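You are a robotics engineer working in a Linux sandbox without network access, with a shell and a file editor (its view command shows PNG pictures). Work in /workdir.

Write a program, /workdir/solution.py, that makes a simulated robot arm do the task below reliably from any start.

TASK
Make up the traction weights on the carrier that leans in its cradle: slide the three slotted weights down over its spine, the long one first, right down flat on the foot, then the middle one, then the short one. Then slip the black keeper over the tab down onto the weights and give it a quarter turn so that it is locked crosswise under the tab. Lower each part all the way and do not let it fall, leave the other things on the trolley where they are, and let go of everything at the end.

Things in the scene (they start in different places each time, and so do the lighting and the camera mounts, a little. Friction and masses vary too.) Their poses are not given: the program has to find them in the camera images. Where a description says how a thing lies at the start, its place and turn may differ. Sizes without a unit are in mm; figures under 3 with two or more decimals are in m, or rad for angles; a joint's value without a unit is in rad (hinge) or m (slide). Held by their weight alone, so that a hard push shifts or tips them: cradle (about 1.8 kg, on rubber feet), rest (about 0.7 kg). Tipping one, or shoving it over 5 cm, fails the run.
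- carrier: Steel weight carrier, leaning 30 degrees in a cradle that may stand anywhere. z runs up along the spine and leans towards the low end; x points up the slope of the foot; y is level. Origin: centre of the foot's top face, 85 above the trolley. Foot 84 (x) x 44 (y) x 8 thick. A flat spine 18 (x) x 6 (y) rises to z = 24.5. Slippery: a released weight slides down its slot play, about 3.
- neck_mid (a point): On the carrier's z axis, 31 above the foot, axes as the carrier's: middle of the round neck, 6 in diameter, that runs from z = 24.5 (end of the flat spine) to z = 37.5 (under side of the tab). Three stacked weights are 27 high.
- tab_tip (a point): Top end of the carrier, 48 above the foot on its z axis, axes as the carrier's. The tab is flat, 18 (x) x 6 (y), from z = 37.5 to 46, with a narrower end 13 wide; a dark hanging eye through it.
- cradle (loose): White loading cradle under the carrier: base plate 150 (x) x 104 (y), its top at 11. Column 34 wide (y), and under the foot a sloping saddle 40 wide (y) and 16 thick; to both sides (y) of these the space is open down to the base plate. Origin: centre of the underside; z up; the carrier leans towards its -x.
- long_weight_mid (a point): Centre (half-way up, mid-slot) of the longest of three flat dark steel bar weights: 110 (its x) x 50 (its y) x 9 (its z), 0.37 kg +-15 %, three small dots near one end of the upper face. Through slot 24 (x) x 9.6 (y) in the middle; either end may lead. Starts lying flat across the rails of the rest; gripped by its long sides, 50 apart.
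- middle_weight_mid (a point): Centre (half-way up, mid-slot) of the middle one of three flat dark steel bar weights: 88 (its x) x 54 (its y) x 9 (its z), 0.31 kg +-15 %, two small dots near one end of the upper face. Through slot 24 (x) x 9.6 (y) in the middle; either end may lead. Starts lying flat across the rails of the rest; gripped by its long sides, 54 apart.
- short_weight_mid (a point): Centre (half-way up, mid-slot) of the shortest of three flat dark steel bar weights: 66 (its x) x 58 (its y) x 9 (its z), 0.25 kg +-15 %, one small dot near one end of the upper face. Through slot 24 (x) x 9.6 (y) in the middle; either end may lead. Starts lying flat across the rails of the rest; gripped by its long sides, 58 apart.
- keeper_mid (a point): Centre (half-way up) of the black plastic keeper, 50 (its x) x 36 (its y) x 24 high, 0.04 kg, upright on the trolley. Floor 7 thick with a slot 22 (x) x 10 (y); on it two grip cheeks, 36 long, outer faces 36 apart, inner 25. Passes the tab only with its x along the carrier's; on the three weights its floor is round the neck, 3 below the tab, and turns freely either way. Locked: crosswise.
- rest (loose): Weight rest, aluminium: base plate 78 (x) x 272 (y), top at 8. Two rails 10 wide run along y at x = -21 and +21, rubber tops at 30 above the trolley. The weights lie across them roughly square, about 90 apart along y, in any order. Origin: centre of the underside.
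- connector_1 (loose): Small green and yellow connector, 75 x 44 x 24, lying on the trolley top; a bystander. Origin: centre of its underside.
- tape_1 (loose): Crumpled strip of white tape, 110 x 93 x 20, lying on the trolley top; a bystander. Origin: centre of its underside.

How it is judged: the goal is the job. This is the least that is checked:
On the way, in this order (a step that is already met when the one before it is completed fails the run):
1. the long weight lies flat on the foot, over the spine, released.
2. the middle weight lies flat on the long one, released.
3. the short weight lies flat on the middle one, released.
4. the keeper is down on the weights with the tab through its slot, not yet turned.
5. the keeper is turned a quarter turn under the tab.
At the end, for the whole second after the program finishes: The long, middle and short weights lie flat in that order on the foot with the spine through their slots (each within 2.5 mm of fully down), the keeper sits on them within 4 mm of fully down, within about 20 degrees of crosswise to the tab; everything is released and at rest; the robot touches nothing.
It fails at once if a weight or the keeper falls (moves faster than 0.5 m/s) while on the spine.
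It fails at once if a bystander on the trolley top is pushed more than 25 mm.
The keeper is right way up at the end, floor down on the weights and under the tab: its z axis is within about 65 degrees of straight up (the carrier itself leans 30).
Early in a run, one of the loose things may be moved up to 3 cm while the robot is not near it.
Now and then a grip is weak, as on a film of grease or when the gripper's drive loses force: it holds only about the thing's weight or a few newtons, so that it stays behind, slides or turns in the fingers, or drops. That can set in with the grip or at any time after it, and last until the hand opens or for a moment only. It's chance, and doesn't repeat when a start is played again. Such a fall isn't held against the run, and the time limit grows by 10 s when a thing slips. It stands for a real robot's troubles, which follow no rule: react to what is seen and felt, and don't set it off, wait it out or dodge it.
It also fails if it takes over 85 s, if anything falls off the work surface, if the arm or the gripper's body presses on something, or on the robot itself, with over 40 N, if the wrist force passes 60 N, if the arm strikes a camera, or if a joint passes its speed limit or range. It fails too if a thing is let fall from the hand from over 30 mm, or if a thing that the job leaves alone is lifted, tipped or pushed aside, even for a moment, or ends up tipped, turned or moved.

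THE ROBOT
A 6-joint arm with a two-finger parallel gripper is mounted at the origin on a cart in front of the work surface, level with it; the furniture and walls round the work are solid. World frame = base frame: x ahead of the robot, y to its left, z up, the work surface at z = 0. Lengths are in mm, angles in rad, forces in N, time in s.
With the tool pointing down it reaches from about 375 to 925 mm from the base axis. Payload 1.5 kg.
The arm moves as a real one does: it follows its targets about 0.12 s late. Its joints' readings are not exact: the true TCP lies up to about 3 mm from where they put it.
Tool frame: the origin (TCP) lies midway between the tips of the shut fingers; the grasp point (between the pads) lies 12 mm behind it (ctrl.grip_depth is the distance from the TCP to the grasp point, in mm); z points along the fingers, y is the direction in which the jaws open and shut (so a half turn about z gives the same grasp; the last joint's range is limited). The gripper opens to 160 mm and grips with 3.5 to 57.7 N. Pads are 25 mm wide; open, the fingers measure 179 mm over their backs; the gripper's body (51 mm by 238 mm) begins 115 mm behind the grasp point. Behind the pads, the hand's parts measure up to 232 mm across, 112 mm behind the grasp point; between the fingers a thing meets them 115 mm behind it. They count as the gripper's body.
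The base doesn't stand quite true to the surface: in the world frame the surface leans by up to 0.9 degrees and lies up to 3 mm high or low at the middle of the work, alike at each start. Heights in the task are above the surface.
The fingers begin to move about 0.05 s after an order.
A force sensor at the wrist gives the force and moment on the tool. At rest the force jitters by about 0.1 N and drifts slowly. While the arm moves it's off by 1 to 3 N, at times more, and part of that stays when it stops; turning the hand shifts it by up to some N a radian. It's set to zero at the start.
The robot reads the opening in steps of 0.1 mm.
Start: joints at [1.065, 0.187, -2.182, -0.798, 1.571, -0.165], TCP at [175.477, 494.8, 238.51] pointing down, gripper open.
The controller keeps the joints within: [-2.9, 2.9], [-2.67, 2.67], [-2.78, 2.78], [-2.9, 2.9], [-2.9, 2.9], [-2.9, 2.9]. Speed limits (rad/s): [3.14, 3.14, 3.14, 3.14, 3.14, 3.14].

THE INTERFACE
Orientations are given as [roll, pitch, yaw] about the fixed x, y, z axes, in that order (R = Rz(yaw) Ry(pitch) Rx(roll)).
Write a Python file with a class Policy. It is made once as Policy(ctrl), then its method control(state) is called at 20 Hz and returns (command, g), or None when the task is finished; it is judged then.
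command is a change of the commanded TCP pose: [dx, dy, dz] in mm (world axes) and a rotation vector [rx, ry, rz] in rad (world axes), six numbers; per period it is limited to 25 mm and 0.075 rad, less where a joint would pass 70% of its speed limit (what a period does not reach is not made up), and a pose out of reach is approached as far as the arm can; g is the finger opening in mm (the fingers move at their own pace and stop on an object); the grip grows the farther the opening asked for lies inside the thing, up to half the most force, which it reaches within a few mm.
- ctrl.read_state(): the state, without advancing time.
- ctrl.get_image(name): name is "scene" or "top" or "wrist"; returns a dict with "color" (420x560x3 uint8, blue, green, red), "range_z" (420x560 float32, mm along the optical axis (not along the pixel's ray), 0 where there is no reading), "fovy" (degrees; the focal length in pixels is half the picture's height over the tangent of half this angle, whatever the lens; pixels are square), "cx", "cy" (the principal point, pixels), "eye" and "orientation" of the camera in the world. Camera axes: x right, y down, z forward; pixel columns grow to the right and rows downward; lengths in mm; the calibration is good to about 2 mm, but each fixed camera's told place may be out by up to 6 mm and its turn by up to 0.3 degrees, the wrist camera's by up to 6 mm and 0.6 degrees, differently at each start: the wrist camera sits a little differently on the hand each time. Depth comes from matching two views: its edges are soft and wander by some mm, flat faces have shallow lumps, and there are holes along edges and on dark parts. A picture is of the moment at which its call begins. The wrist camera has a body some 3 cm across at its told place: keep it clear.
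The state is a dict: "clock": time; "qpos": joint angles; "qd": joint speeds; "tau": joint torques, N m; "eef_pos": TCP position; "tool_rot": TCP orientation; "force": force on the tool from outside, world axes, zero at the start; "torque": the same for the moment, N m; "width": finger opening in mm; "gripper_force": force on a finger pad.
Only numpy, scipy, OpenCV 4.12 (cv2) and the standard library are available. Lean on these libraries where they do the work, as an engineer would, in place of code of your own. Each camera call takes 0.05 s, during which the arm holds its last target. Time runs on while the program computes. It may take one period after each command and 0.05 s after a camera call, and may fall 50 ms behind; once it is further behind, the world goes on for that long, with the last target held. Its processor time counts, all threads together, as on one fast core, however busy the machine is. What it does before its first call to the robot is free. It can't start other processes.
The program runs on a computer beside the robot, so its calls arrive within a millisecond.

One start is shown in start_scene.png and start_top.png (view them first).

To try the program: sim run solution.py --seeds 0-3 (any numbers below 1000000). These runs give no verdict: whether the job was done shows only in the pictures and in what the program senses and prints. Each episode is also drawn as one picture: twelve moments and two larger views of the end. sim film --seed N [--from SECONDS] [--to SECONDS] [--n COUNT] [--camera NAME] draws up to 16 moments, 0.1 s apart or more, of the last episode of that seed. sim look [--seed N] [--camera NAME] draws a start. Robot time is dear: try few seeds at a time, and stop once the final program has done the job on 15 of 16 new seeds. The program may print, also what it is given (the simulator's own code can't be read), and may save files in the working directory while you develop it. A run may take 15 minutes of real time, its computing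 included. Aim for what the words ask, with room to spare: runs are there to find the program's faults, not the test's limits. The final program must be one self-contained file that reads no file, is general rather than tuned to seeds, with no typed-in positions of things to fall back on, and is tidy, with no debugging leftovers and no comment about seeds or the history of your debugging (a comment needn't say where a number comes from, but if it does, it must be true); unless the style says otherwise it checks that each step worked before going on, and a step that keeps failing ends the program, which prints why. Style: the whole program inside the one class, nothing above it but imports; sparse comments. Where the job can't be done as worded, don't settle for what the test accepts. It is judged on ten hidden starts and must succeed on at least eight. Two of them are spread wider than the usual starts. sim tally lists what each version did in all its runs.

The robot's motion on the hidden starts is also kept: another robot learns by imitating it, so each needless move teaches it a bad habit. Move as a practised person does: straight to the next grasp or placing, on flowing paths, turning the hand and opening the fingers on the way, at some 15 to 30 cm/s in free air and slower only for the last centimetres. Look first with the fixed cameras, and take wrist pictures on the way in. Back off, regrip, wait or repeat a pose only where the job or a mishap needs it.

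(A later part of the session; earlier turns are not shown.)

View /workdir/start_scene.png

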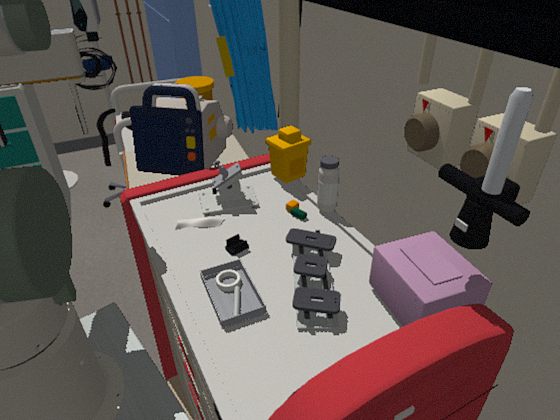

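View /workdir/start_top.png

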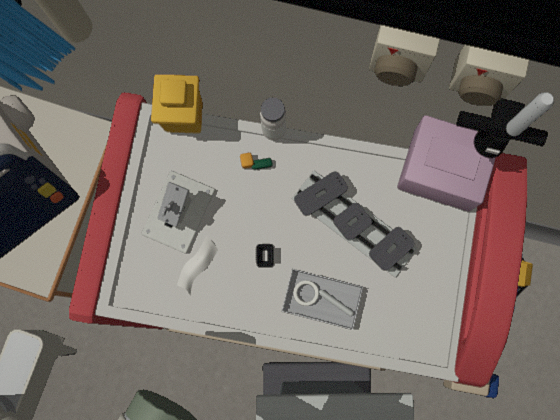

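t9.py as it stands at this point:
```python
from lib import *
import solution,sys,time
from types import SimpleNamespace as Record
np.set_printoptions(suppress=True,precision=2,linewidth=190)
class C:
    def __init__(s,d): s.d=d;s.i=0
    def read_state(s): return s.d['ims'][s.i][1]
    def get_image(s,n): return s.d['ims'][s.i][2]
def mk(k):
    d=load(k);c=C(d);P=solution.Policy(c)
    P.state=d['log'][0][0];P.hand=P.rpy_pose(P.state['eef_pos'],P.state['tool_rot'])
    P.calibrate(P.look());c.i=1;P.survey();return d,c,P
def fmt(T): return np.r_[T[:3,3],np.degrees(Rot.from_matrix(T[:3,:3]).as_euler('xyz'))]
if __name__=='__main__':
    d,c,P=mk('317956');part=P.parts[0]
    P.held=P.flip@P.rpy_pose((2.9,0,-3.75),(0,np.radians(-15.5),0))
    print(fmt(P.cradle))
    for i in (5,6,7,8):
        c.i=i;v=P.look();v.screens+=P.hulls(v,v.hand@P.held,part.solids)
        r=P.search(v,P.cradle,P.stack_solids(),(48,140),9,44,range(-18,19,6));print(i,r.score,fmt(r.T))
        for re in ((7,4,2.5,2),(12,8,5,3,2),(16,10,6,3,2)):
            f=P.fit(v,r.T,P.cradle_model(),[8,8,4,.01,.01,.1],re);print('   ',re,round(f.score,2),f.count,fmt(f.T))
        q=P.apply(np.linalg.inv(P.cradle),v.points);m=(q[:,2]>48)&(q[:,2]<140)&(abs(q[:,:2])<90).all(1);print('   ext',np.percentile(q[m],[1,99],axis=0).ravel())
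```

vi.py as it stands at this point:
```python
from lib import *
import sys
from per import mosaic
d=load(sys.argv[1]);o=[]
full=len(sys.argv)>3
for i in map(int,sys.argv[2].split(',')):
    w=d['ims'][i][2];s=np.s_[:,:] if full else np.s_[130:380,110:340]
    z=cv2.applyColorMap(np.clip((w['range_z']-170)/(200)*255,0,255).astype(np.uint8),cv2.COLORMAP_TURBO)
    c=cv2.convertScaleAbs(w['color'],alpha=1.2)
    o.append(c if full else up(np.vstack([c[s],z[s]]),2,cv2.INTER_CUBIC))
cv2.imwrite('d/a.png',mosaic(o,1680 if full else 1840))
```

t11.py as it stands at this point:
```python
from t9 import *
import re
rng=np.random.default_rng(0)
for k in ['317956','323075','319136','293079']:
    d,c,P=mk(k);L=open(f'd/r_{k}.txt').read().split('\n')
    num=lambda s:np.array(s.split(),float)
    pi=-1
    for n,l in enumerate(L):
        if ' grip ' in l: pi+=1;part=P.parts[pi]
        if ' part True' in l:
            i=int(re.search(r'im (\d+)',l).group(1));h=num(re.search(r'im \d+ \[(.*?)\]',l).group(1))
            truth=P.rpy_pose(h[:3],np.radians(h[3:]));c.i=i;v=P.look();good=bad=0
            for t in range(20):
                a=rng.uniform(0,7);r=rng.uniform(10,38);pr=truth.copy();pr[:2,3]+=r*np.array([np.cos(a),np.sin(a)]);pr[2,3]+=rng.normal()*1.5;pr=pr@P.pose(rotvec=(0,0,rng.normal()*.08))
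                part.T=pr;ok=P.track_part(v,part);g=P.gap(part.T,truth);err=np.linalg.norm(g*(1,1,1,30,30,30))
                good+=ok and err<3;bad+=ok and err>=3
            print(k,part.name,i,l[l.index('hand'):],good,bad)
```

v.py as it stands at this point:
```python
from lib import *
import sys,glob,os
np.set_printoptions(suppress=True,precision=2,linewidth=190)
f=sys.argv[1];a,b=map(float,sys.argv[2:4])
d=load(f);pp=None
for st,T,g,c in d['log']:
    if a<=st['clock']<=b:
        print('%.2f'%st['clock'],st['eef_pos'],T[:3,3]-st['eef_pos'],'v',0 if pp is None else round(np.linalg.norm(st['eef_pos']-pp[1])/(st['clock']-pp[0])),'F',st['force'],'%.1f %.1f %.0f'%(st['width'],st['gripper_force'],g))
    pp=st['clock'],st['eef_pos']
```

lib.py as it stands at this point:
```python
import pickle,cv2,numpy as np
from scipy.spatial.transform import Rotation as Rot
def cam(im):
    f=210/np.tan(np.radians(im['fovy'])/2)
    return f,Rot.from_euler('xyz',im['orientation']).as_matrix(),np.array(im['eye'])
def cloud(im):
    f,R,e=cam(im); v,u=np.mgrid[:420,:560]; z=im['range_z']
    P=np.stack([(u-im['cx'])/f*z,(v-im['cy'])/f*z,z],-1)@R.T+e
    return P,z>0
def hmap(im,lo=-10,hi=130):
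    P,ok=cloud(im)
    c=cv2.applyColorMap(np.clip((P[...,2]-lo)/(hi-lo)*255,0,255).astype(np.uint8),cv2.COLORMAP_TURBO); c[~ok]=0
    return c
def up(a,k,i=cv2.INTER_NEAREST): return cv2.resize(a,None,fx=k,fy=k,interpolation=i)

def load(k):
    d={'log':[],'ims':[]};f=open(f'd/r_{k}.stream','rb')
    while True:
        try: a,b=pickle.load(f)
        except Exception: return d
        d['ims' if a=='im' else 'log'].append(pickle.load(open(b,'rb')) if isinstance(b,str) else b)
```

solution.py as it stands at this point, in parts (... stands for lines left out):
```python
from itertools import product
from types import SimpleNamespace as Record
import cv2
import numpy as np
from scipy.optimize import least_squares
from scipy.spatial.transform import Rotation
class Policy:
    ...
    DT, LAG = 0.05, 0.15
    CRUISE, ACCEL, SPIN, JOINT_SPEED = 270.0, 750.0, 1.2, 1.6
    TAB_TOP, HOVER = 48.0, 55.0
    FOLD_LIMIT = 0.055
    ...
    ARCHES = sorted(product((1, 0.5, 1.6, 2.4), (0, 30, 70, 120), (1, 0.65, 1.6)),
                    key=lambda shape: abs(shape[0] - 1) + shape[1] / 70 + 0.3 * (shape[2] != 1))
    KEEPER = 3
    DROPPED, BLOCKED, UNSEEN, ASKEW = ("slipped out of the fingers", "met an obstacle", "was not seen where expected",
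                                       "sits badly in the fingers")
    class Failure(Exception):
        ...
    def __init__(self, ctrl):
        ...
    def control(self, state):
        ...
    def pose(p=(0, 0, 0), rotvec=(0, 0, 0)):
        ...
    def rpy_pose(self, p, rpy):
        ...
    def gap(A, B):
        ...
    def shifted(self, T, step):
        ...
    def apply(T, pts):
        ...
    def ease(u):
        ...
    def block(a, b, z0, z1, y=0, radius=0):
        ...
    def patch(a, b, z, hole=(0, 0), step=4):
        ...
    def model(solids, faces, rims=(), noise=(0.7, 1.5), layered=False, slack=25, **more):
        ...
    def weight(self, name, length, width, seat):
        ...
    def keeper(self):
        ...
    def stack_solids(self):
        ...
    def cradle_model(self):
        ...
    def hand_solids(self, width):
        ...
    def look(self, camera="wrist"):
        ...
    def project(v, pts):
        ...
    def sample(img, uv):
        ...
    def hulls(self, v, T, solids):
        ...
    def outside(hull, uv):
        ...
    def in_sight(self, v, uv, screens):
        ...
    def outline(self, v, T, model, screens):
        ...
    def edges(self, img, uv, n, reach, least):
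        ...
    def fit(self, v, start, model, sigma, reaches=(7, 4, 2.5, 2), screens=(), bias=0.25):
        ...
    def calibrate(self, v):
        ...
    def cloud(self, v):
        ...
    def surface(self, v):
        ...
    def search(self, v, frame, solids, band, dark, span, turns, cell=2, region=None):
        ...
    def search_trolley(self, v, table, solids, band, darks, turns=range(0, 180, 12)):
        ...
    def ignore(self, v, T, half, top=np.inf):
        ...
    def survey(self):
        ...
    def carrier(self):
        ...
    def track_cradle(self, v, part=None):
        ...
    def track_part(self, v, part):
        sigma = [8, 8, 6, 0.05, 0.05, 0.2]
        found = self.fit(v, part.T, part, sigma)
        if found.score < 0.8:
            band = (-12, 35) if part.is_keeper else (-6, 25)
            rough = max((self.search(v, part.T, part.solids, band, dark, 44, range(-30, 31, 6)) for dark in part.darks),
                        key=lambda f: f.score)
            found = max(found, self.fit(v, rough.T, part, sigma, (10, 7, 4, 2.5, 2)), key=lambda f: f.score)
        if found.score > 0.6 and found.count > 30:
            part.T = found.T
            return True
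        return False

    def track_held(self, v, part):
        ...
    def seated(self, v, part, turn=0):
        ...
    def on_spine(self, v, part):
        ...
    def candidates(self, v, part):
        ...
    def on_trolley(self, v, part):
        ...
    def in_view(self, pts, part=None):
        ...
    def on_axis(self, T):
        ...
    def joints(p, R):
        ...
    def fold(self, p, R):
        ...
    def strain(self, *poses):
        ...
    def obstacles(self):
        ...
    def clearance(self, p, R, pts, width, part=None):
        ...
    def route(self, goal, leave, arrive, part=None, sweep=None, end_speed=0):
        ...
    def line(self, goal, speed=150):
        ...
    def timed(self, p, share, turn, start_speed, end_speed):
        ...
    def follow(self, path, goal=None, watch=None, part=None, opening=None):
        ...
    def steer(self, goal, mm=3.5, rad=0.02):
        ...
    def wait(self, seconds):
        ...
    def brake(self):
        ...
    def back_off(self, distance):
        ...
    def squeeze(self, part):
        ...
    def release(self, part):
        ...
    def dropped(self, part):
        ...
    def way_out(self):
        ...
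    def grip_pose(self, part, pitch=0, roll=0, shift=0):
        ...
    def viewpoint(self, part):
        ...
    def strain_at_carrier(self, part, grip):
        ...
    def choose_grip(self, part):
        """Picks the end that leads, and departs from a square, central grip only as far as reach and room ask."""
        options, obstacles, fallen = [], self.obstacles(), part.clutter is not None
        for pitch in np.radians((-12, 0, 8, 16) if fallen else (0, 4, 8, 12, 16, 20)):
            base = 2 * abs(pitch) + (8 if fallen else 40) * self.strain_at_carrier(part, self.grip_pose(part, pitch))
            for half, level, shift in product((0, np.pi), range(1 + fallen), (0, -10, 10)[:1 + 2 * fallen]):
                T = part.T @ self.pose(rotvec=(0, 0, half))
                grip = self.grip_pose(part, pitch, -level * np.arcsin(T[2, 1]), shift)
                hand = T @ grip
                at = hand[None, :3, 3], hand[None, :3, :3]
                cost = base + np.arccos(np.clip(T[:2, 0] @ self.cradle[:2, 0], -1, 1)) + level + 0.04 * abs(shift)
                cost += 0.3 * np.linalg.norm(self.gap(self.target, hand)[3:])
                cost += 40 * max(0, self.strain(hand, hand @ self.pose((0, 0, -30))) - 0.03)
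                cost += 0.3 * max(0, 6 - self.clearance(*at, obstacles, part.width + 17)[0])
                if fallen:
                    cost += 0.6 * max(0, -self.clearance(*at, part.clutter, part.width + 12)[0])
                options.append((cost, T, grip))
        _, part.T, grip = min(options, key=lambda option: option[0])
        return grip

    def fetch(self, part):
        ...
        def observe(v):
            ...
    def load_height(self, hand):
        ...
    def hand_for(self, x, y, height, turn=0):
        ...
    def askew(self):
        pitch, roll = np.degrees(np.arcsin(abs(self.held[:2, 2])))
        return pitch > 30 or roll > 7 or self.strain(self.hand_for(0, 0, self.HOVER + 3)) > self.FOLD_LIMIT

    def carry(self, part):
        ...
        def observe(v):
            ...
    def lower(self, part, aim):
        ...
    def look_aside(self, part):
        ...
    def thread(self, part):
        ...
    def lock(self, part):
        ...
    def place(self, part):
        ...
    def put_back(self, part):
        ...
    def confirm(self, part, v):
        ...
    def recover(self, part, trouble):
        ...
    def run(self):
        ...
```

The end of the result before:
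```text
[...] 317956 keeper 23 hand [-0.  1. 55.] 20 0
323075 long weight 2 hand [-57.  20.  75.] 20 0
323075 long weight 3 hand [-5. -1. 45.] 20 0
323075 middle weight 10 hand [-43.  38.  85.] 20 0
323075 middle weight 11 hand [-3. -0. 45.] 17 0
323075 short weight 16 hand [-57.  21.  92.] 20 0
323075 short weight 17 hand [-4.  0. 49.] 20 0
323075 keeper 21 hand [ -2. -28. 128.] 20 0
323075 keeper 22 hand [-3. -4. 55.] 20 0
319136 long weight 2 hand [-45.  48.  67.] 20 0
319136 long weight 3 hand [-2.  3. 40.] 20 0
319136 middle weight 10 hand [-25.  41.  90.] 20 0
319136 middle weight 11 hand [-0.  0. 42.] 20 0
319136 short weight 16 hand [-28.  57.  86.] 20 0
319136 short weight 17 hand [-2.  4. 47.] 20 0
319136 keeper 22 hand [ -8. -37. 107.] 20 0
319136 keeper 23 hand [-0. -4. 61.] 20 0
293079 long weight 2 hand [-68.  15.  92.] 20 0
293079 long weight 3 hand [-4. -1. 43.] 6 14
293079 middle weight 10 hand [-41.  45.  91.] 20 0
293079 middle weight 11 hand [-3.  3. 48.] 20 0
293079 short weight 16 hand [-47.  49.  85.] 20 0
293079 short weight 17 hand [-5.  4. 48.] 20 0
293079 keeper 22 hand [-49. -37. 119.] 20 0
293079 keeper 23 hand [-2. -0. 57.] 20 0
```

```bash
cd /workdir && head -16 d/r_293079.txt; cat > t12.py <<'E'
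from t9 import *
rng=np.random.default_rng(0)
import re
k='293079';d,c,P=mk(k);part=P.parts[0]
l=[l for l in open(f'd/r_{k}.txt') if ' part True' in l][1]
h=np.array(re.search(r'im \d+ \[(.*?)\]',l).group(1).split(),float);truth=P.rpy_pose(h[:3],np.radians(h[3:]));c.i=3;v=P.look()
for t in range(8):
    a=rng.uniform(0,7);r=rng.uniform(10,38);pr=truth.copy();pr[:2,3]+=r*np.array([np.cos(a),np.sin(a)])
    part.T=pr;ok=P.track_part(v,part);print(ok,fmt(np.linalg.solve(truth,part.T)),P.fit(v,part.T,part,[8,8,6,.05,.05,.2],(2,)).score)
E
python3 t12.py; python3 vi.py 293079 2,3
```

View /workdir/d/a.png

```text
  0.00 survey ['0.98/165', '0.98/165', '0.98/165', '0.98/165', '0.98/165', '0.98/165', '0.98/166', '0.98/165'] [471.09 153.06  -2.78   0.35   0.98 -15.  ]
  0.00 grip long weight [491.4    7.73  25.42  -0.14   1.03 -42.  ] pitch 20.0
  0.00 follow [471.09 153.06] T 3.09 L 649.54 w 160.01 gf 0.0
  0.00 cpu 0.25
  2.59 part True ['0.99/167'] im 2 [490.57  10.59  27.26  -0.22   0.62 -42.5 ] hand [-68.  15.  92.]
  3.04 part True ['0.99/159'] im 3 [490.44  10.58  27.58  -0.12   0.24 -42.73] hand [-4. -1. 43.]
  3.49   -> None
  3.74 follow [490.27 139.64] T 1.65 L 220.57 w 49.38 gf 28.86
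  4.59 held None ['0.98/99'] im 5 [  3.68   0.09  -4.29   0.26 -19.4    0.15] on carrier [   4.93 -102.05   37.09   -3.85   10.18  -12.18]
  4.59 cradle True ['0.40/64', '0.81/128'] im 5 meas [-6.5   1.81  6.4  -2.66 -0.58 -4.49] est [460.11 145.23 126.18   0.36 -29.5  -14.39] doubt 0.41 hand [  18. -102.   31.]
  4.99 held None ['0.97/98'] im 6 [  3.44   0.07  -4.3    0.45 -19.16   0.38] on carrier [ -1.43 -56.41  62.74   0.89   1.12   0.96]
  4.99 cradle True ['0.90/147'] im 6 meas [ 0.29 -0.49  0.12  0.22  0.35 -0.08] est [460.15 144.83 126.36   0.55 -29.23 -14.46] doubt 0.1 hand [ -3. -56.  68.]
  5.39 held None ['0.96/97'] im 7 [  3.47   0.02  -4.33   0.24 -19.21   0.37] on carrier [ 1.31 -6.82 62.68  0.09 -0.18  0.07]
  5.59   -> None
  7.79 lower -0.4 F [ 1.4   3.56 14.25]
  7.79 held None ['0.94/91'] im 8 [  3.46  -0.06  -4.25   0.09 -18.93   0.37] on carrier [ 0.35  0.22 -0.32 -0.08  0.18  0.01]
True [-0.01  0.   -0.    0.01 -0.    0.  ] 0.9875776397515528
True [-10.65  -0.02   0.26   0.2    0.65  -0.  ] 0.6103896103896104
True [-0.01 -0.   -0.    0.01 -0.   -0.  ] 0.9875776397515528
True [-10.64  -0.03   0.26   0.21   0.65   0.02] 0.6168831168831169
True [-0.01  0.   -0.    0.01 -0.   -0.  ] 0.9875776397515528
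True [-10.64  -0.02   0.26   0.21   0.65   0.01] 0.6168831168831169
True [-10.63  -0.03   0.26   0.19   0.65   0.03] 0.6168831168831169
True [-10.65  -0.03   0.26   0.2    0.65   0.01] 0.6168831168831169
```

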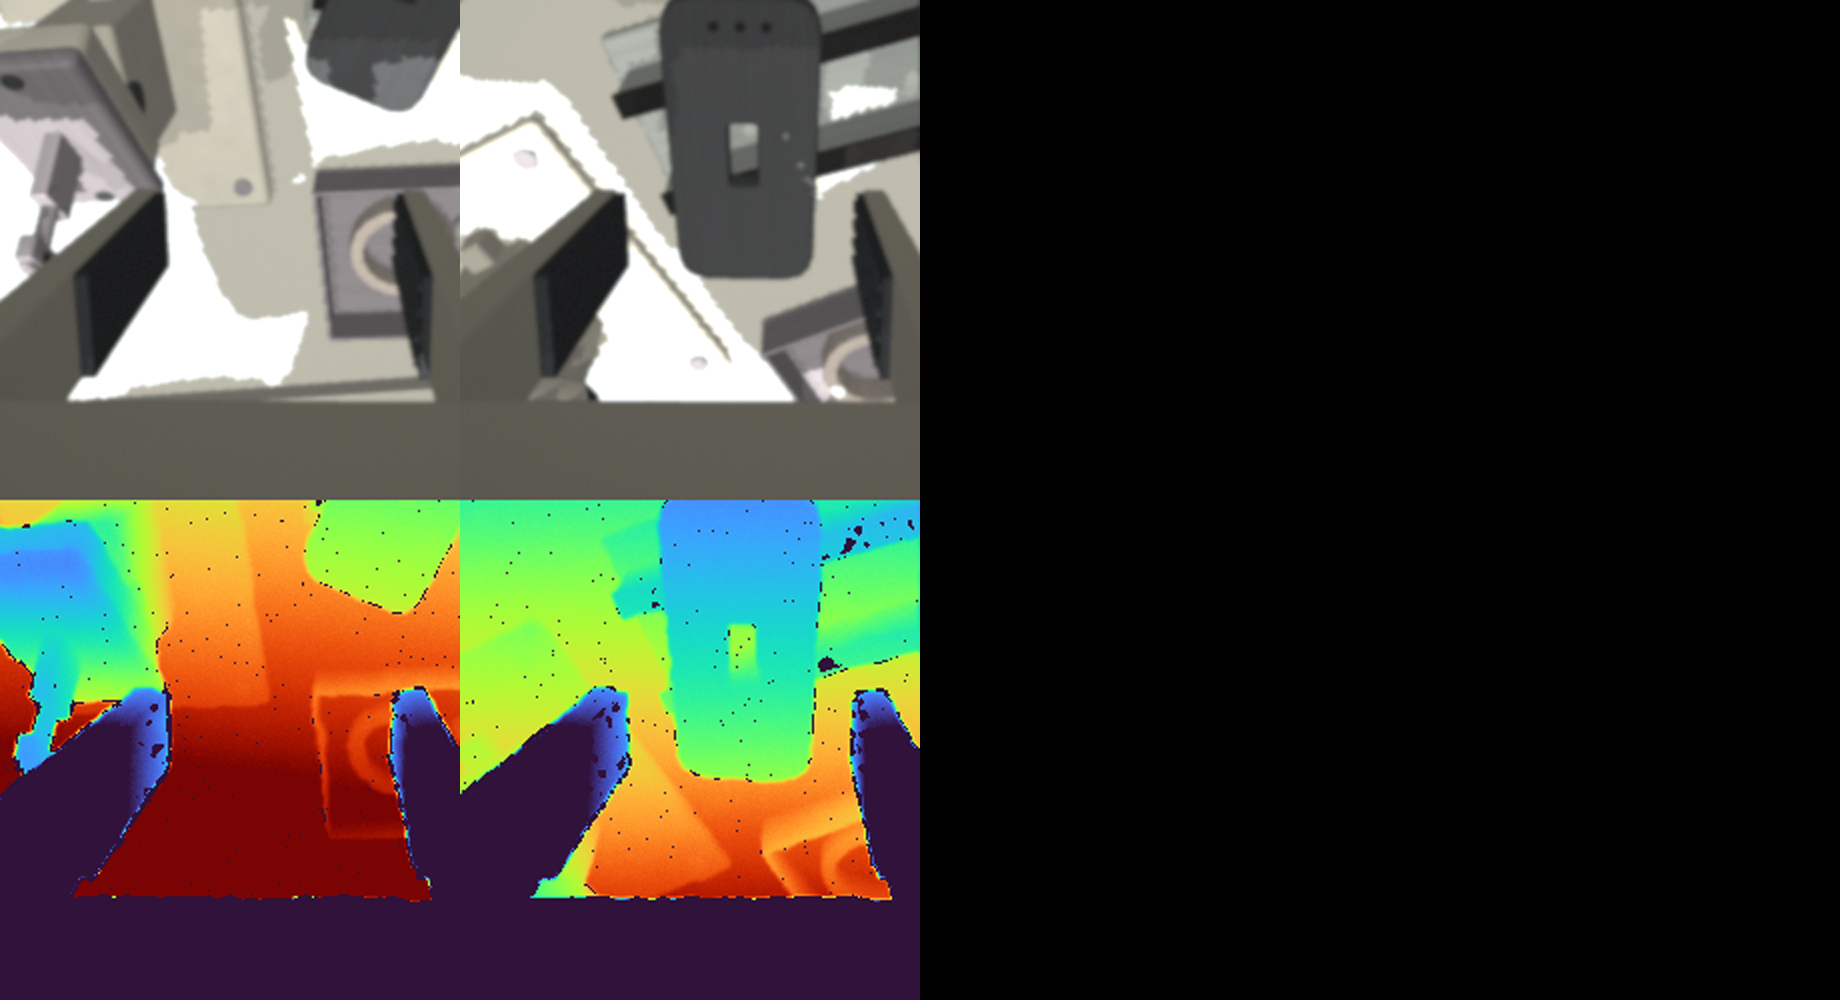

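```bash
cd /workdir && python3 - <<'E'
s=open('solution.py').read()
a='''            found = max(found, self.fit(v, rough.T, part, sigma, (10, 7, 4, 2.5, 2)), key=lambda f: f.score)
        if found.score > 0.6 and found.count > 30:
'''
b='''            fits = [self.fit(v, rough.T, part, sigma, wide + (7, 4, 2.5, 2)) for wide in ((10,), (26, 14))]
            found = max([found] + fits, key=lambda f: f.score)
        if found.score > 0.68 and found.count > 30:
'''
assert a in s
open('solution.py','w').write(s.replace(a,b))
E
python3 t11.py | awk '{g+=$(NF-1);b+=$NF; if($(NF-1)<20)print} END{print g,b,NR*20}'; python3 mkdev.py; sim run dev.py --seeds 3,24,25,26
```

```text
640 0 640
seed 3: ran (30.59 s, 0.14 s of it while the program computed)
  peaks (forces smoothed over 0.04 s; joint_speed as a share of its limit): {'wrist_N': 11.46, 'joint_speed': 0.48}
  printed:
    log 317956
    qmin [-2.68 -2.44] q6 -1.2 0.84 cradle [484. 190.  -2.] | p16 h-0.3/F2 e[-0.1-0.1] p12 h-0.3/F3 e[-0.1-0.1] p12 h-0.3/F1 e[0.30.1] p8 h0.3/F3 e[0. -0.]
seed 24: ran (30.81 s, 0.16 s of it while the program computed)
  peaks (forces smoothed over 0.04 s; joint_speed as a share of its limit): {'wrist_N': 9.12, 'joint_speed': 0.49}
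  printed:
    log 314937
    qmin [-2.68 -2.33] q6 -1.47 0.86 cradle [572. 211.   6.] | p0 h-0.4/F2 e[-0.5-0.4] p0 h-0.1/F2 e[0.1 -0.4] p0 h-0.2/F2 e[0.2 -0. ] p0 h0.2/F1 e[0. -0.]
seed 25: ran (32.36 s, 0.16 s of it while the program computed)
  peaks (forces smoothed over 0.04 s; joint_speed as a share of its limit): {'wrist_N': 10.41, 'joint_speed': 0.5}
  printed:
    log 298426
    qmin [-2.62 -2.28] q6 -1.11 1.61 cradle [571. 232. -11.] | p0 h-0.6/F2 e[-0.5-0. ] p0 h-0.5/F1 e[-0.2-0.2] p0 h-0.3/F2 e[0.20.3] p0 WEAK@25.0 h0.0/F2 e[-0.-0.]
seed 26: ran (31.77 s, 0.22 s of it while the program computed)
  peaks (forces smoothed over 0.04 s; joint_speed as a share of its limit): {'wrist_N': 12.09, 'joint_speed': 0.47}
  printed:
    log 295500
    qmin [-2.74 -1.83] q6 -0.38 0.92 cradle [415. 241. -22.] | p20 h-0.7/F3 e[-0.1-0.1] p16 h-0.3/F2 e[-0.2 0.1] p16 h-0.2/F2 e[-0.1-0.2] p16 h-0.0/F2 e[0. -0.]
seed 3 drawn, picture: /workdir/pics/film_65_3.png
seed 24 drawn, picture: /workdir/pics/film_65_24.png
seed 25 drawn, picture: /workdir/pics/film_65_25.png
seed 26 drawn, picture: /workdir/pics/film_65_26.png
4 run
```

```bash
cd /workdir && head -14 d/r_295500.txt; cat > t13.py <<'E'
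from t9 import *
d,c,P=mk('295500')
for st,T,g,_ in d['log']:
    if st['qpos'][2]<-2.69: print('%.2f'%st['clock'],st['eef_pos'],st['qpos'],st['force'])
for part in P.parts:
    print(part.name,[round(P.strain_at_carrier(part,P.grip_pose(part,np.radians(p))),3) for p in (0,8,12,16,20,24,28)])
E
python3 t13.py; cat off3.py | head -60
```

```text
  0.00 survey ['1.00/178', '1.00/179', '1.00/179', '1.00/178', '0.78/138', '0.78/138', '0.78/138', '0.78/138'] [443.17 245.26  -0.72   0.37   0.99 -18.  ]
  0.00 grip long weight [585.21 154.88  26.2    0.16   1.04 -30.  ] pitch 20.0
  0.00 follow [443.17 245.26] T 2.81 L 596.12 w 160.01 gf 0.0
  0.00 cpu 0.27
  2.36 part True ['0.92/168'] im 2 [585.86 153.62  27.71   0.53   1.05 -28.67] hand [-69.  12.  77.]
  2.71 part True ['0.96/158'] im 3 [586.43 153.4   27.83   0.3    0.86 -28.91] hand [-9. -1. 43.]
  3.21   -> None
  3.41 follow [418.49 246.96] T 2.29 L 409.04 w 49.38 gf 28.86
  3.41 cpu 0.09
  4.96 held None ['1.00/129'] im 5 [  3.76   0.04  -4.61   0.11 -20.89   0.14] on carrier [ 22.11 -74.28  54.31   0.29   1.86  -0.83]
  4.96 cradle True ['0.53/71', '0.69/89'] im 5 meas [ 0.04 -6.69  2.81 -0.97  0.21 -1.68] est [394.28 248.34 129.06   0.32 -28.76 -23.09] doubt 0.28 hand [ 22. -67.  56.]
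  5.26 held None ['1.00/129'] im 6 [  3.85   0.06  -4.47   0.2  -20.89   0.15] on carrier [ -2.09 -57.91  65.27   0.71  -0.31   0.73]
  5.26 cradle True ['0.85/147'] im 6 meas [-1.09  0.13 -0.03  0.06 -0.24 -0.19] est [393.75 248.66 128.7    0.43 -28.91 -23.23] doubt 0.1 hand [ -3. -58.  71.]
  5.71 held None ['1.00/128'] im 7 [  3.61  -0.03  -4.44   0.04 -20.34   0.27] on carrier [ 1.71 -5.24 63.4   0.25  0.39  0.03]
5.06 [364.51 186.19 144.86] [ 0.31  0.39 -2.73 -1.65  1.5   0.67] [-4.26  2.19 -4.96]
5.11 [361.18 187.15 144.53] [ 0.32  0.39 -2.73 -1.67  1.49  0.69] [-1.11 -1.42 -5.58]
5.16 [359.54 190.   145.62] [ 0.33  0.39 -2.74 -1.67  1.48  0.71] [ 0.16 -1.23 -3.93]
5.21 [357.85 195.25 146.3 ] [ 0.35  0.39 -2.73 -1.66  1.48  0.72] [-1.66  0.26 -4.41]
5.26 [358.2  200.49 146.79] [ 0.36  0.38 -2.72 -1.64  1.48  0.74] [-2.07 -1.87 -4.48]
long weight [np.float64(0.168), np.float64(0.122), np.float64(0.092), np.float64(0.054), np.float64(0.011), 0, 0]
middle weight [np.float64(0.168), np.float64(0.122), np.float64(0.092), np.float64(0.054), np.float64(0.011), 0, 0]
short weight [np.float64(0.168), np.float64(0.122), np.float64(0.092), np.float64(0.054), np.float64(0.011), 0, 0]
keeper [np.float64(0.201), np.float64(0.131), np.float64(0.098), np.float64(0.057), np.float64(0.012), 0, 0]
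import pickle,numpy as np,time,glob,copy
from solution import Policy,Rotation
np.set_printoptions(suppress=True,precision=2,linewidth=200)
class C:
    def __init__(s,d):s.d=d
    def read_state(s):return s.d['st']
    def get_image(s,n):return s.d[n]
rng=np.random.default_rng(0)
def ev(p,path,part):
    P=path.start[:3,3]+path.track[:,:3];R=Rotation.from_rotvec(path.track[:,3:6]).as_matrix()@path.start[:3,:3]
    room=p.clearance(P[12:53],R[12:53],p.obstacles(),part.width,part) if part else p.clearance(P[12:],R[12:],p.obstacles(),p.opening)
    return p.fold(P,R).max(),room.min(),path.time[-1],path.track[0,7]/np.linalg.norm(P[-1]-P[0])
for f in sorted(glob.glob('d/seed*.pkl')):
    d=pickle.load(open(f,'rb'));p=Policy(C(d));p.control(d['st']);c0=p.cradle;home=p.target;T0=[q.T for q in p.parts]
    for wide in(0,1):
        p.cradle=c0;p.target=home
        for q,T in zip(p.parts,T0):q.T=T
        if wide:
            p.cradle=p.shifted(c0,np.r_[rng.uniform(-40,10),rng.uniform(-30,30),0,0,0,rng.uniform(-.3,.4)])
            p.parts[3].T=p.shifted(T0[3],np.r_[rng.uniform(-25,0),rng.uniform(-10,10),0,0,0,rng.uniform(-3,3)])
        o=[];pit=[];cpu=0
        for j,q in enumerate(p.parts):
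            p.stacked=j;p.doubt=100 if j==0 else .1;p.hand=p.target;p.opening=q.width+17
            t=time.process_time()
            g=p.choose_grip(q);pit.append(round(np.degrees(np.arcsin(-g[0,2]))))
            path=p.route(q.T@g,p.way_out(),30*q.T[:3,2]);cpu=max(cpu,time.process_time()-t);o.append(ev(p,path,None))
            p.hand=p.target=q.T@g;p.held=np.linalg.inv(g)
            sweep=p.carrier[:3,:2]@p.viewpoint(q)[:2] if j==0 else None
            path=p.route(p.hand_for(0,0,55),p.way_out(),(12 if j==0 else 5)*p.carrier[:3,2],q,sweep,30);o.append(ev(p,path,q))
            p.hand=p.target=p.hand_for(0,0,q.seat)
        o=np.array(o);print(f[6:12],wide,p.cradle[:2,3].round(),p.parts[3].T[:2,3].round(),pit,'fold %.3f@%d room %.0f@%d T %.1f detour %.2f@%d cpu %.2f'%(o[:,0].max(),o[:,0].argmax(),o[:,1].min(),o[:,1].argmin(),o[:,2].sum(),o[:,3].max(),o[:,3].argmax(),cpu))
```

```bash
cd /workdir && python3 - <<'E'
s=open('solution.py').read()
def rep(a,b):
    global s
    assert s.count(a)==1,(s.count(a),a)
    s=s.replace(a,b)
rep('''(0, 4, 8, 12, 16, 20)):
            base = 2 * abs(pitch) + (8 if fallen else 40) * self.strain_at_carrier(part, self.grip_pose(part, pitch))
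''','''range(0, 29, 4)):
            base = 2 * abs(pitch) + 6 * max(0, pitch - 0.35)
            base += (8 if fallen else 40) * self.strain_at_carrier(part, self.grip_pose(part, pitch))
''')
rep('''        pitch, roll = np.degrees(np.arcsin(abs(self.held[:2, 2])))
        return pitch > 30 or roll > 7 or self.strain(self.hand_for(0, 0, self.HOVER + 3)) > self.FOLD_LIMIT
''','''        pitch, roll = np.degrees(np.arcsin(-self.held[:2, 2]))
        strain = self.strain(self.hand_for(0, 0, self.HOVER + 3))
        return not -30 < pitch < 35 or abs(roll) > 7 or strain > self.FOLD_LIMIT
''')
open('solution.py','w').write(s)
E
cat > inj3.txt <<'E'
    def strain_at_carrier(s,part,grip): return abs(np.arcsin(-grip[2,0])-np.radians(28))
E
python3 off3.py | cut -c1-170; python3 mkdev.py inj3.txt; sim run dev.py --seeds 26
```

```text
0.pkl 0 [518. 227.] [390. 274.] [0, 0, 0, 0] fold 0.014@1 room 12@5 T 17.1 detour 1.53@4 cpu 0.11
0.pkl 1 [510. 213.] [365. 280.] [0, 0, 0, 0] fold 0.008@1 room 12@7 T 16.8 detour 1.77@4 cpu 0.03
1.pkl 0 [603. 272.] [389. 286.] [0, 0, 0, 0] fold -0.070@3 room 12@3 T 18.6 detour 1.36@6 cpu 0.08
1.pkl 1 [593. 286.] [387. 292.] [0, 0, 0, 0] fold -0.059@3 room 12@3 T 19.1 detour 1.38@6 cpu 0.02
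2.pkl 0 [536. 309.] [472.  93.] [0, 0, 0, 0] fold -0.022@3 room 12@7 T 19.1 detour 1.39@6 cpu 0.08
2.pkl 1 [539. 281.] [451. 100.] [0, 0, 0, 0] fold -0.007@3 room 12@7 T 18.5 detour 1.42@6 cpu 0.02
3.pkl 0 [493. 203.] [376. 196.] [16, 4, 4, 8] fold -0.006@5 room 11@0 T 16.3 detour 1.51@6 cpu 0.11
3.pkl 1 [468. 198.] [354. 199.] [24, 12, 12, 12] fold 0.040@7 room 6@6 T 16.6 detour 1.52@4 cpu 0.02
4.pkl 0 [592. 326.] [362. 320.] [0, 0, 0, 0] fold -0.153@0 room 12@5 T 16.0 detour 1.60@4 cpu 0.07
4.pkl 1 [583. 319.] [362. 324.] [0, 0, 0, 0] fold -0.153@0 room 12@3 T 16.6 detour 1.57@4 cpu 0.02
5.pkl 0 [471. 153.] [437. 305.] [24, 20, 20, 16] fold -0.020@1 room 11@0 T 16.4 detour 1.65@6 cpu 0.15
5.pkl 1 [465. 146.] [431. 306.] [28, 20, 20, 12] fold -0.010@7 room 12@7 T 15.7 detour 1.55@2 cpu 0.06
6.pkl 0 [614. 323.] [438. 161.] [0, 0, 0, 0] fold -0.044@0 room 12@5 T 19.5 detour 1.34@6 cpu 0.13
6.pkl 1 [599. 347.] [422. 162.] [0, 0, 0, 0] fold -0.044@0 room 12@7 T 18.9 detour 1.31@6 cpu 0.03
7.pkl 0 [589. 297.] [410. 182.] [0, 0, 0, 0] fold -0.128@7 room 12@3 T 16.4 detour 1.39@6 cpu 0.07
7.pkl 1 [578. 287.] [407. 176.] [0, 0, 0, 0] fold -0.118@7 room 12@3 T 16.4 detour 1.41@6 cpu 0.02
x28754 0 [529. 220.] [395. 280.] [0, 0, 0, 0] fold 0.006@3 room 12@7 T 16.5 detour 1.46@6 cpu 0.08
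x28754 1 [493. 240.] [376. 288.] [12, 0, 0, 0] fold 0.014@3 room 11@6 T 17.0 detour 1.90@6 cpu 0.11
x29056 0 [565. 228.] [408. 219.] [0, 0, 0, 0] fold -0.070@5 room 10@0 T 16.7 detour 1.44@6 cpu 0.07
x29056 1 [542. 207.] [403. 213.] [0, 0, 0, 0] fold -0.023@5 room 10@0 T 16.8 detour 1.48@6 cpu 0.02
x29064 0 [580. 154.] [416. 237.] [0, 0, 0, 0] fold -0.026@0 room 12@3 T 15.7 detour 1.55@4 cpu 0.11
x29064 1 [560. 136.] [405. 233.] [0, 0, 0, 0] fold -0.026@0 room 12@7 T 15.9 detour 1.83@4 cpu 0.03
x29185 0 [525. 161.] [407. 289.] [12, 0, 0, 0] fold -0.033@1 room 12@5 T 16.6 detour 1.46@4 cpu 0.08
x29185 1 [495. 187.] [385. 291.] [16, 0, 0, 0] fold -0.001@5 room 12@3 T 16.5 detour 1.47@6 cpu 0.02
x29248 0 [577. 228.] [423. 184.] [0, 0, 0, 0] fold 0.010@3 room 12@3 T 17.9 detour 1.44@6 cpu 0.08
x29248 1 [559. 255.] [409. 187.] [0, 0, 0, 0] fold -0.006@2 room 12@7 T 18.3 detour 1.43@6 cpu 0.02
x29365 0 [590. 276.] [461. 209.] [0, 0, 0, 0] fold 0.002@0 room 12@7 T 19.6 detour 1.65@6 cpu 0.16
x29365 1 [597. 274.] [448. 210.] [0, 0, 0, 0] fold 0.009@1 room 12@3 T 18.3 detour 1.45@6 cpu 0.04
x29623 0 [512. 218.] [360. 251.] [0, 0, 0, 0] fold 0.017@5 room 12@7 T 16.2 detour 1.50@2 cpu 0.08
x29623 1 [493. 232.] [358. 244.] [12, 0, 0, 0] fold 0.001@7 room 12@7 T 16.8 detour 1.48@6 cpu 0.02
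x29770 0 [559. 237.] [369. 295.] [0, 0, 0, 0] fold -0.058@5 room 12@7 T 17.8 detour 1.39@6 cpu 0.08
x29770 1 [565. 265.] [365. 305.] [0, 0, 0, 0] fold -0.101@5 room 12@3 T 18.3 detour 1.39@6 cpu 0.02
x29809 0 [457. 322.] [457. 148.] [0, 0, 0, 0] fold 0.001@1 room 12@3 T 17.7 detour 1.73@6 cpu 0.08
x29809 1 [425. 350.] [453. 148.] [8, 0, 0, 0] fold 0.008@1 room 12@5 T 18.2 detour 1.49@2 cpu 0.03
x29997 0 [603. 219.] [410. 163.] [0, 0, 0, 0] fold 0.014@0 room 12@5 T 18.2 detour 1.41@2 cpu 0.10
x29997 1 [603. 244.] [398. 162.] [0, 0, 0, 0] fold 0.014@0 room 12@3 T 19.2 detour 1.38@2 cpu 0.02
x30573 0 [573. 313.] [507. 157.] [0, 0, 0, 0] fold -0.101@3 room 12@5 T 18.2 detour 1.51@6 cpu 0.08
x30573 1 [535. 327.] [483. 161.] [0, 0, 0, 0] fold -0.045@3 room 12@5 T 18.3 detour 1.50@6 cpu 0.02
x31337 0 [603. 205.] [437. 194.] [0, 0, 0, 0] fold -0.012@0 room 12@7 T 17.1 detour 1.59@2 cpu 0.08
x31337 1 [601. 205.] [414. 201.] [0, 0, 0, 0] fold -0.012@0 room 12@3 T 17.3 detour 1.55@2 cpu 0.02
x31575 0 [596. 226.] [444. 292.] [0, 0, 0, 0] fold -0.164@0 room 12@5 T 15.8 detour 1.90@2 cpu 0.13
x31575 1 [573. 222.] [433. 287.] [0, 0, 0, 0] fold -0.128@5 room 12@3 T 17.5 detour 1.69@2 cpu 0.02
x31659 0 [602. 272.] [386. 241.] [0, 0, 0, 0] fold -0.151@7 room 12@7 T 16.1 detour 1.63@4 cpu 0.07
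x31659 1 [607. 256.] [368. 243.] [0, 0, 0, 0] fold -0.111@7 room 12@3 T 16.0 detour 1.88@4 cpu 0.03
x31913 0 [554. 173.] [376. 203.] [0, 0, 0, 0] fold 0.010@7 room 12@7 T 17.0 detour 1.62@2 cpu 0.13
x31913 1 [554. 177.] [361. 209.] [0, 0, 0, 0] fold 0.019@1 room 12@3 T 16.3 detour 1.63@2 cpu 0.03
x32307 0 [482. 208.] [386. 316.] [16, 8, 8, 4] fold 0.013@7 room 12@7 T 16.8 detour 1.49@6 cpu 0.07
x32307 1 [490. 200.] [376. 323.] [16, 8, 8, 4] fold 0.019@7 room 12@7 T 17.3 detour 1.47@4 cpu 0.02
seed 26: ran (33.25 s, 0.55 s of it while the program computed)
  peaks (forces smoothed over 0.04 s; joint_speed as a share of its limit): {'wrist_N': 12.32, 'joint_speed': 0.48}
  printed:
    log 295500
    The short weight met an obstacle.
    qmin [-2.63 -1.83] q6 -0.18 0.93 cradle [415. 242. -23.] | p28 h-0.5/F2 e[-0.6-0. ] p28 h-0.3/F3 e[0.40.2] p28 met an @17.7 p16 h-0.1/F2 e[-0.3-0.1] p28 h0.6/F2 e[-0.-0.]
seed 26 drawn, picture: /workdir/pics/film_66_26.png
1 run
```

```bash
cd /workdir && awk '$1>15 && $1<21' d/r_295500.txt; python3 v.py 295500 17.0 18.1; sim film --seed 26 --from 17.2 --to 18.0 --n 6
```

```text
 15.18 lower 8.74 F [ 1.09  2.6  14.71]
 15.18 held None ['0.62/63', '0.62/63', '0.32/85', '0.62/63', '0.33/85', '0.65/65', '0.62/63', '0.04/2', '0.62/63', '0.01/10'] im 13 [  5.53  -0.27  -4.83  -0.56 -28.25   0.88] on carrier [ 0.11  1.18  8.84 -0.28 -0.15  0.1 ]
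 15.38 seated True ['0.72/99'] im 14 [-1.99  0.94  8.81 -0.36 -0.25 -0.25]
 15.38 cradle True ['0.84/130'] im 14 meas [ 0.43  0.21 -0.1  -0.15  0.07 -0.28] est [394.21 248.55 128.31   0.52 -28.94 -23.25] doubt 0.08 hand [-1.  1. 16.]
 15.38 grip short weight [564.38  61.43  25.42   0.1    1.05 -33.  ] pitch 28.0
 15.38 follow [414.55 241.02] T 2.07 L 366.79 w 65.43 gf 0.0
 16.78 part True ['0.89/131'] im 15 [566.79  60.03  27.22   0.54   0.88 -29.36] hand [-73.  19.  88.]
 17.13 part True ['0.78/98', '0.75/94', '0.75/94'] im 16 [570.66  57.87  26.94  -0.3   -1.73 -29.22] hand [-11.   1.  50.]
 17.68   -> met an obstacle
 17.78 follow [414.55 241.02] T 0.46 L 25.0 w 75.03 gf 0.0
 18.28   -> None
 18.53 part True ['0.90/108'] im 17 [566.89  60.31  27.17   0.11  -0.83 -29.17] hand [11.  1. 33.]
 18.53 grip short weight [566.89  60.31  27.17   0.11  -0.83 -29.17] pitch 16.0
 18.53 follow [414.55 241.02] T 0.79 L 45.31 w 75.94 gf 0.0
 18.53 part True ['0.90/107'] im 18 [566.95  60.27  27.21   0.24  -0.83 -29.3 ] hand [12.  1. 33.]
 18.53 cpu 0.1
 19.43   -> None
 19.68 follow [414.55 241.02] T 1.83 L 338.11 w 57.4 gf 28.85
 20.93 held None ['0.98/107'] im 19 [  2.47   0.28  -4.07   0.56 -15.84  -0.18] on carrier [ 63.72 -33.02  41.04  -0.76  14.06  -3.57]
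 20.93 cradle True ['0.93/78'] im 19 meas [-0.12  0.35  0.08  0.05 -0.03  0.  ] est [394.21 248.68 128.32   0.54 -28.95 -23.25] doubt 0.09 hand [ 64. -33.  46.]
17.03 [546.61  77.51  91.35] [ 16.77 -15.56 -24.15] v 256 F [0.48 0.1  1.3 ] 75.0 0.0 75
17.08 [554.67  69.87  84.17] [  9.04  -8.23 -23.86] v 264 F [ 1.67 -1.21  0.37] 75.0 0.0 75
17.13 [560.19  65.23  76.4 ] [  4.3   -4.01 -19.16] v 212 F [ 2.04 -1.22  0.23] 75.0 0.0 75
17.23 [560.41  61.87  60.93] [ 4.92 -1.1  -5.19] v 158 F [ 0.98 -0.27 -2.21] 75.0 0.0 75
17.28 [558.72  61.82  56.84] [ 7.26 -1.39 -4.46] v 89 F [-1.93 -0.03 -3.18] 75.0 0.0 75
17.33 [561.37  61.25  55.9 ] [ 5.07 -1.06 -7.39] v 57 F [ 0.18 -0.11 -1.02] 75.0 0.0 75
17.38 [564.94  60.41  55.86] [  1.8   -0.36 -11.01] v 73 F [ 0.49 -0.33  0.95] 75.0 0.0 75
17.43 [567.38  60.34  54.58] [ -0.45  -0.38 -13.03] v 55 F [ 0.89 -0.05  1.32] 75.0 0.0 75
17.48 [567.73  60.4   51.46] [ -0.7   -0.49 -12.77] v 63 F [-0.02  0.32  0.71] 75.0 0.0 75
17.53 [567.08  60.3   47.44] [  0.02  -0.41 -11.16] v 82 F [-0.14 -0.15 -0.51] 75.0 0.0 75
17.58 [566.51  60.26  43.42] [ 0.63 -0.39 -8.38] v 81 F [-0.83  0.07 -1.18] 75.0 0.0 75
17.63 [566.3  60.2  39.9] [ 0.87 -0.34 -5.95] v 71 F [-0.57 -0.14 -0.7 ] 75.0 0.0 75
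17.68 [567.7   61.28  38.22] [0. 0. 0.] v 49 F [-7.48 -0.59 12.55] 75.0 0.0 75
17.73 [570.14  61.59  37.91] [-2.44 -0.31  0.31] v 50 F [-1.58  0.15 10.87] 75.0 0.0 75
17.78 [570.99  61.77  37.77] [-2.93 -0.7   1.3 ] v 18 F [2.8  1.28 6.93] 75.0 0.0 75
17.83 [570.02  61.28  38.03] [-0.87 -0.82  3.55] v 22 F [0.76 0.34 3.15] 75.0 0.0 75
17.88 [569.03  61.23  38.33] [ 1.86 -1.77  7.28] v 21 F [ 0.88 -0.14  1.62] 75.0 0.0 75
17.93 [567.57  61.25  38.65] [ 4.99 -2.72 10.82] v 30 F [-0.53  0.28  0.08] 75.0 0.0 75
17.98 [566.35  61.23  39.77] [ 7.61 -3.49 12.92] v 33 F [-1.43  0.45 -1.88] 75.0 0.0 75
18.03 [567.27  60.84  42.77] [ 7.86 -3.76 12.62] v 63 F [-1.07  0.39 -1.96] 75.0 0.0 75
18.08 [570.55  59.77  47.35] [ 5.56 -3.25 10.32] v 115 F [-0.48  0.64  0.  ] 75.0 0.0 75
picture: /workdir/pics/part_1_26.png
```

View /workdir/pics/part_1_26.png

```bash
cd /workdir && python3 vi.py 295500 15,16,17,1 f; python3 - <<'E'
from lib import *
np.set_printoptions(suppress=True,precision=2,linewidth=190)
d=load('295500')
for st,T,g,c in d['log']:
    if 17.55<st['clock']<17.9: print(st['clock'],st['force'],st['torque'],st['qpos'],st['tau'])
E
```

View /workdir/d/a.png

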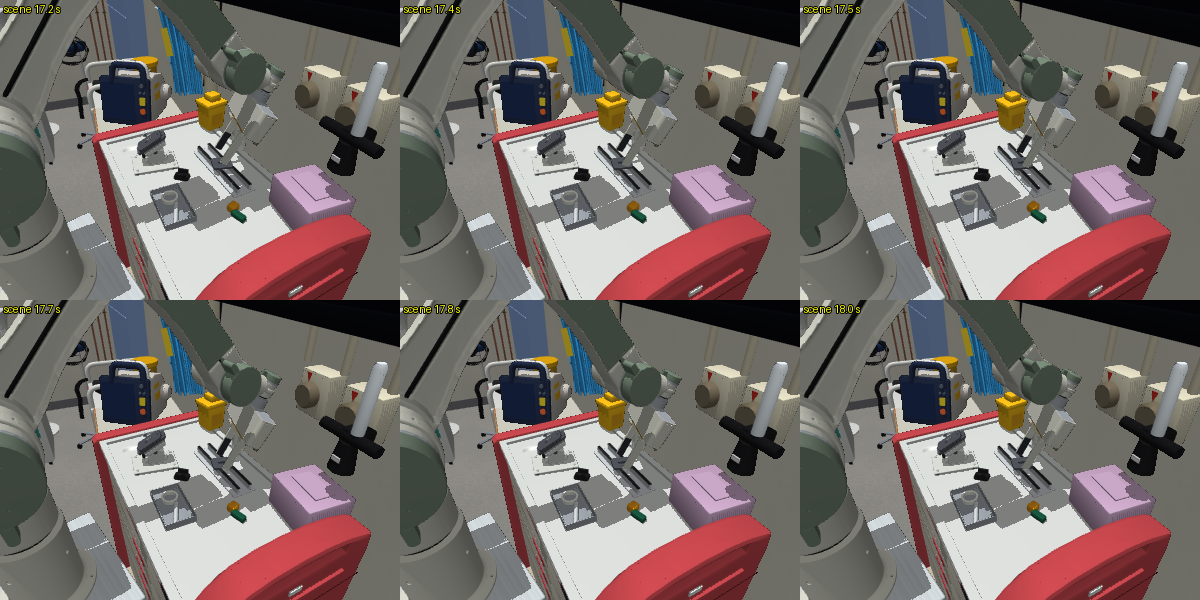

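```text
17.5833 [-0.83  0.07 -1.18] [-0.29 -0.51 -0.01] [-0.13  0.75 -1.77 -0.51  1.74  0.35] [  1.77 -54.26  16.66  -4.73   0.08   0.13]
17.6333 [-0.57 -0.14 -0.7 ] [-0.28 -0.51  0.  ] [-0.13  0.76 -1.77 -0.52  1.74  0.35] [  1.95 -57.69  16.28  -4.7    0.07   0.14]
17.6833 [-7.48 -0.59 12.55] [1.29 0.02 0.84] [-0.13  0.76 -1.77 -0.53  1.74  0.34] [  3.01 -56.12  15.29  -3.95  -0.71   1.1 ]
17.7333 [-1.58  0.15 10.87] [ 1.04 -0.57  0.08] [-0.13  0.76 -1.77 -0.54  1.74  0.34] [  1.43 -54.17  13.55  -2.59  -0.77   0.65]
17.7833 [2.8  1.28 6.93] [ 0.74 -0.99 -0.36] [-0.13  0.76 -1.77 -0.54  1.74  0.34] [  1.04 -62.27  13.58  -1.77  -0.76   0.11]
17.8333 [0.76 0.34 3.15] [ 0.14 -0.7  -0.14] [-0.13  0.76 -1.77 -0.54  1.74  0.34] [  0.62 -57.31  14.81  -2.4   -0.17  -0.01]
17.8833 [ 0.88 -0.14  1.62] [-0.08 -0.62 -0.09] [-0.13  0.76 -1.77 -0.53  1.74  0.34] [ -0.61 -59.28  17.87  -2.68   0.11  -0.11]
```

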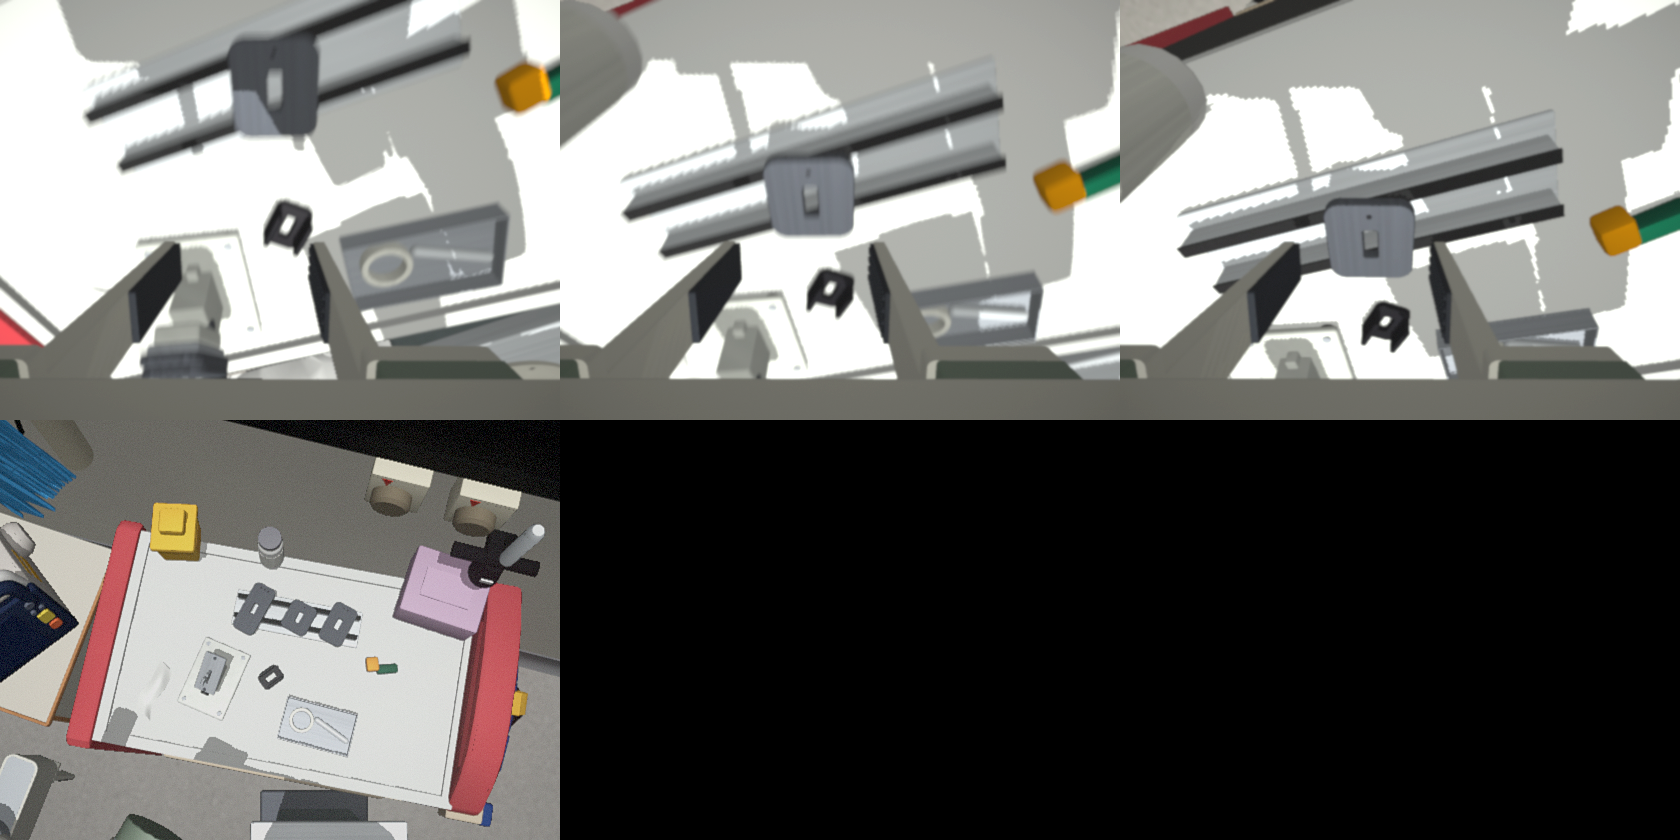

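```bash
cd /workdir && cat > t14.py <<'E'
from t9 import *
d,c,P=mk('295500')
for st,T,g,_ in d['log']:
    if 17.55<st['clock']<17.75:
        H=P.rpy_pose(st['eef_pos'],st['tool_rot']);print(st['clock'],P.clearance(H[None,:3,3],H[None,:3,:3],P.tall,75))
q=P.apply(np.linalg.inv(H),P.tall);i=np.argsort(np.linalg.norm(q-(0,0,-130),axis=1))[:12];print(np.c_[q[i],P.tall[i]])
print(len(P.tall),P.mount[:3,3])
c.i=1;v=P.look('top');pts=P.cloud(v);m=(np.hypot(pts[:,0]-690,pts[:,1]-140)<70)&(pts[:,2]>60);b=pts[m];print(len(b),b.min(0),b.max(0),np.percentile(b[:,2],[50,90,99]))
print('dense',P.clearance(H[None,:3,3],H[None,:3,:3],b,75))
c.i=16;v=P.look();pts=P.cloud(v);m=(np.hypot(pts[:,0]-690,pts[:,1]-140)<70)&(pts[:,2]>60);b=pts[m];print(len(b),b.min(0),b.max(0));print('wrist',P.clearance(H[None,:3,3],H[None,:3,:3],b,75))
for part in P.parts[:3]:
  for p in (0,12,16,20,24,28):
    T=part.T if part.T[0,0]>0 else part.T@P.pose(rotvec=(0,0,np.pi));h=T@P.grip_pose(part,np.radians(p));print(part.name,p,P.clearance(h[None,:3,3],h[None,:3,:3],P.tall,75))
E
python3 t14.py
```

```text
17.5833 [0.74]
17.6333 [0.49]
17.6833 [-0.64]
17.7333 [-1.68]
[[  41.97  -87.85 -112.14  688.65   95.57  120.7 ]
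 [  33.49  -93.37 -125.89  689.92  101.07  136.82]
 [  32.68  -92.2  -112.04  683.42  103.43  124.73]
 [  42.29  -88.08 -102.21  685.22   97.81  111.65]
 [  41.22  -90.98 -107.48  687.8    99.66  116.88]
 [  40.05  -95.39 -130.24  697.71   99.03  137.85]
 [  38.06  -99.34 -132.4   698.9   102.87  140.7 ]
 [  25.83 -108.05 -129.02  692.23  116.53  143.1 ]
 [  39.   -104.59 -133.82  702.73  106.75  141.59]
 [  37.95  -92.11  -77.98  674.52  108.52   91.83]
 [  17.49 -112.06 -103.48  677.87  129.25  123.86]
 [  39.13 -111.58 -134.78  706.6   112.58  142.44]]
2046 [  71.47   19.13 -197.23]
845 [671.25  91.15  60.83] [744.52 146.68 151.97] [139.88 145.67 146.91]
dense [-5.94]
640 [678.    89.54  60.01] [706.93 124.9   87.03]
wrist [41.06]
long weight 0 [36.25]
long weight 12 [36.2]
long weight 16 [33.05]
long weight 20 [24.69]
long weight 24 [16.14]
long weight 28 [7.44]
middle weight 0 [47.48]
middle weight 12 [31.27]
middle weight 16 [29.89]
middle weight 20 [26.36]
middle weight 24 [20.39]
middle weight 28 [16.47]
short weight 0 [27.88]
short weight 12 [11.67]
short weight 16 [8.83]
short weight 20 [5.8]
short weight 24 [-0.42]
short weight 28 [-2.94]
```

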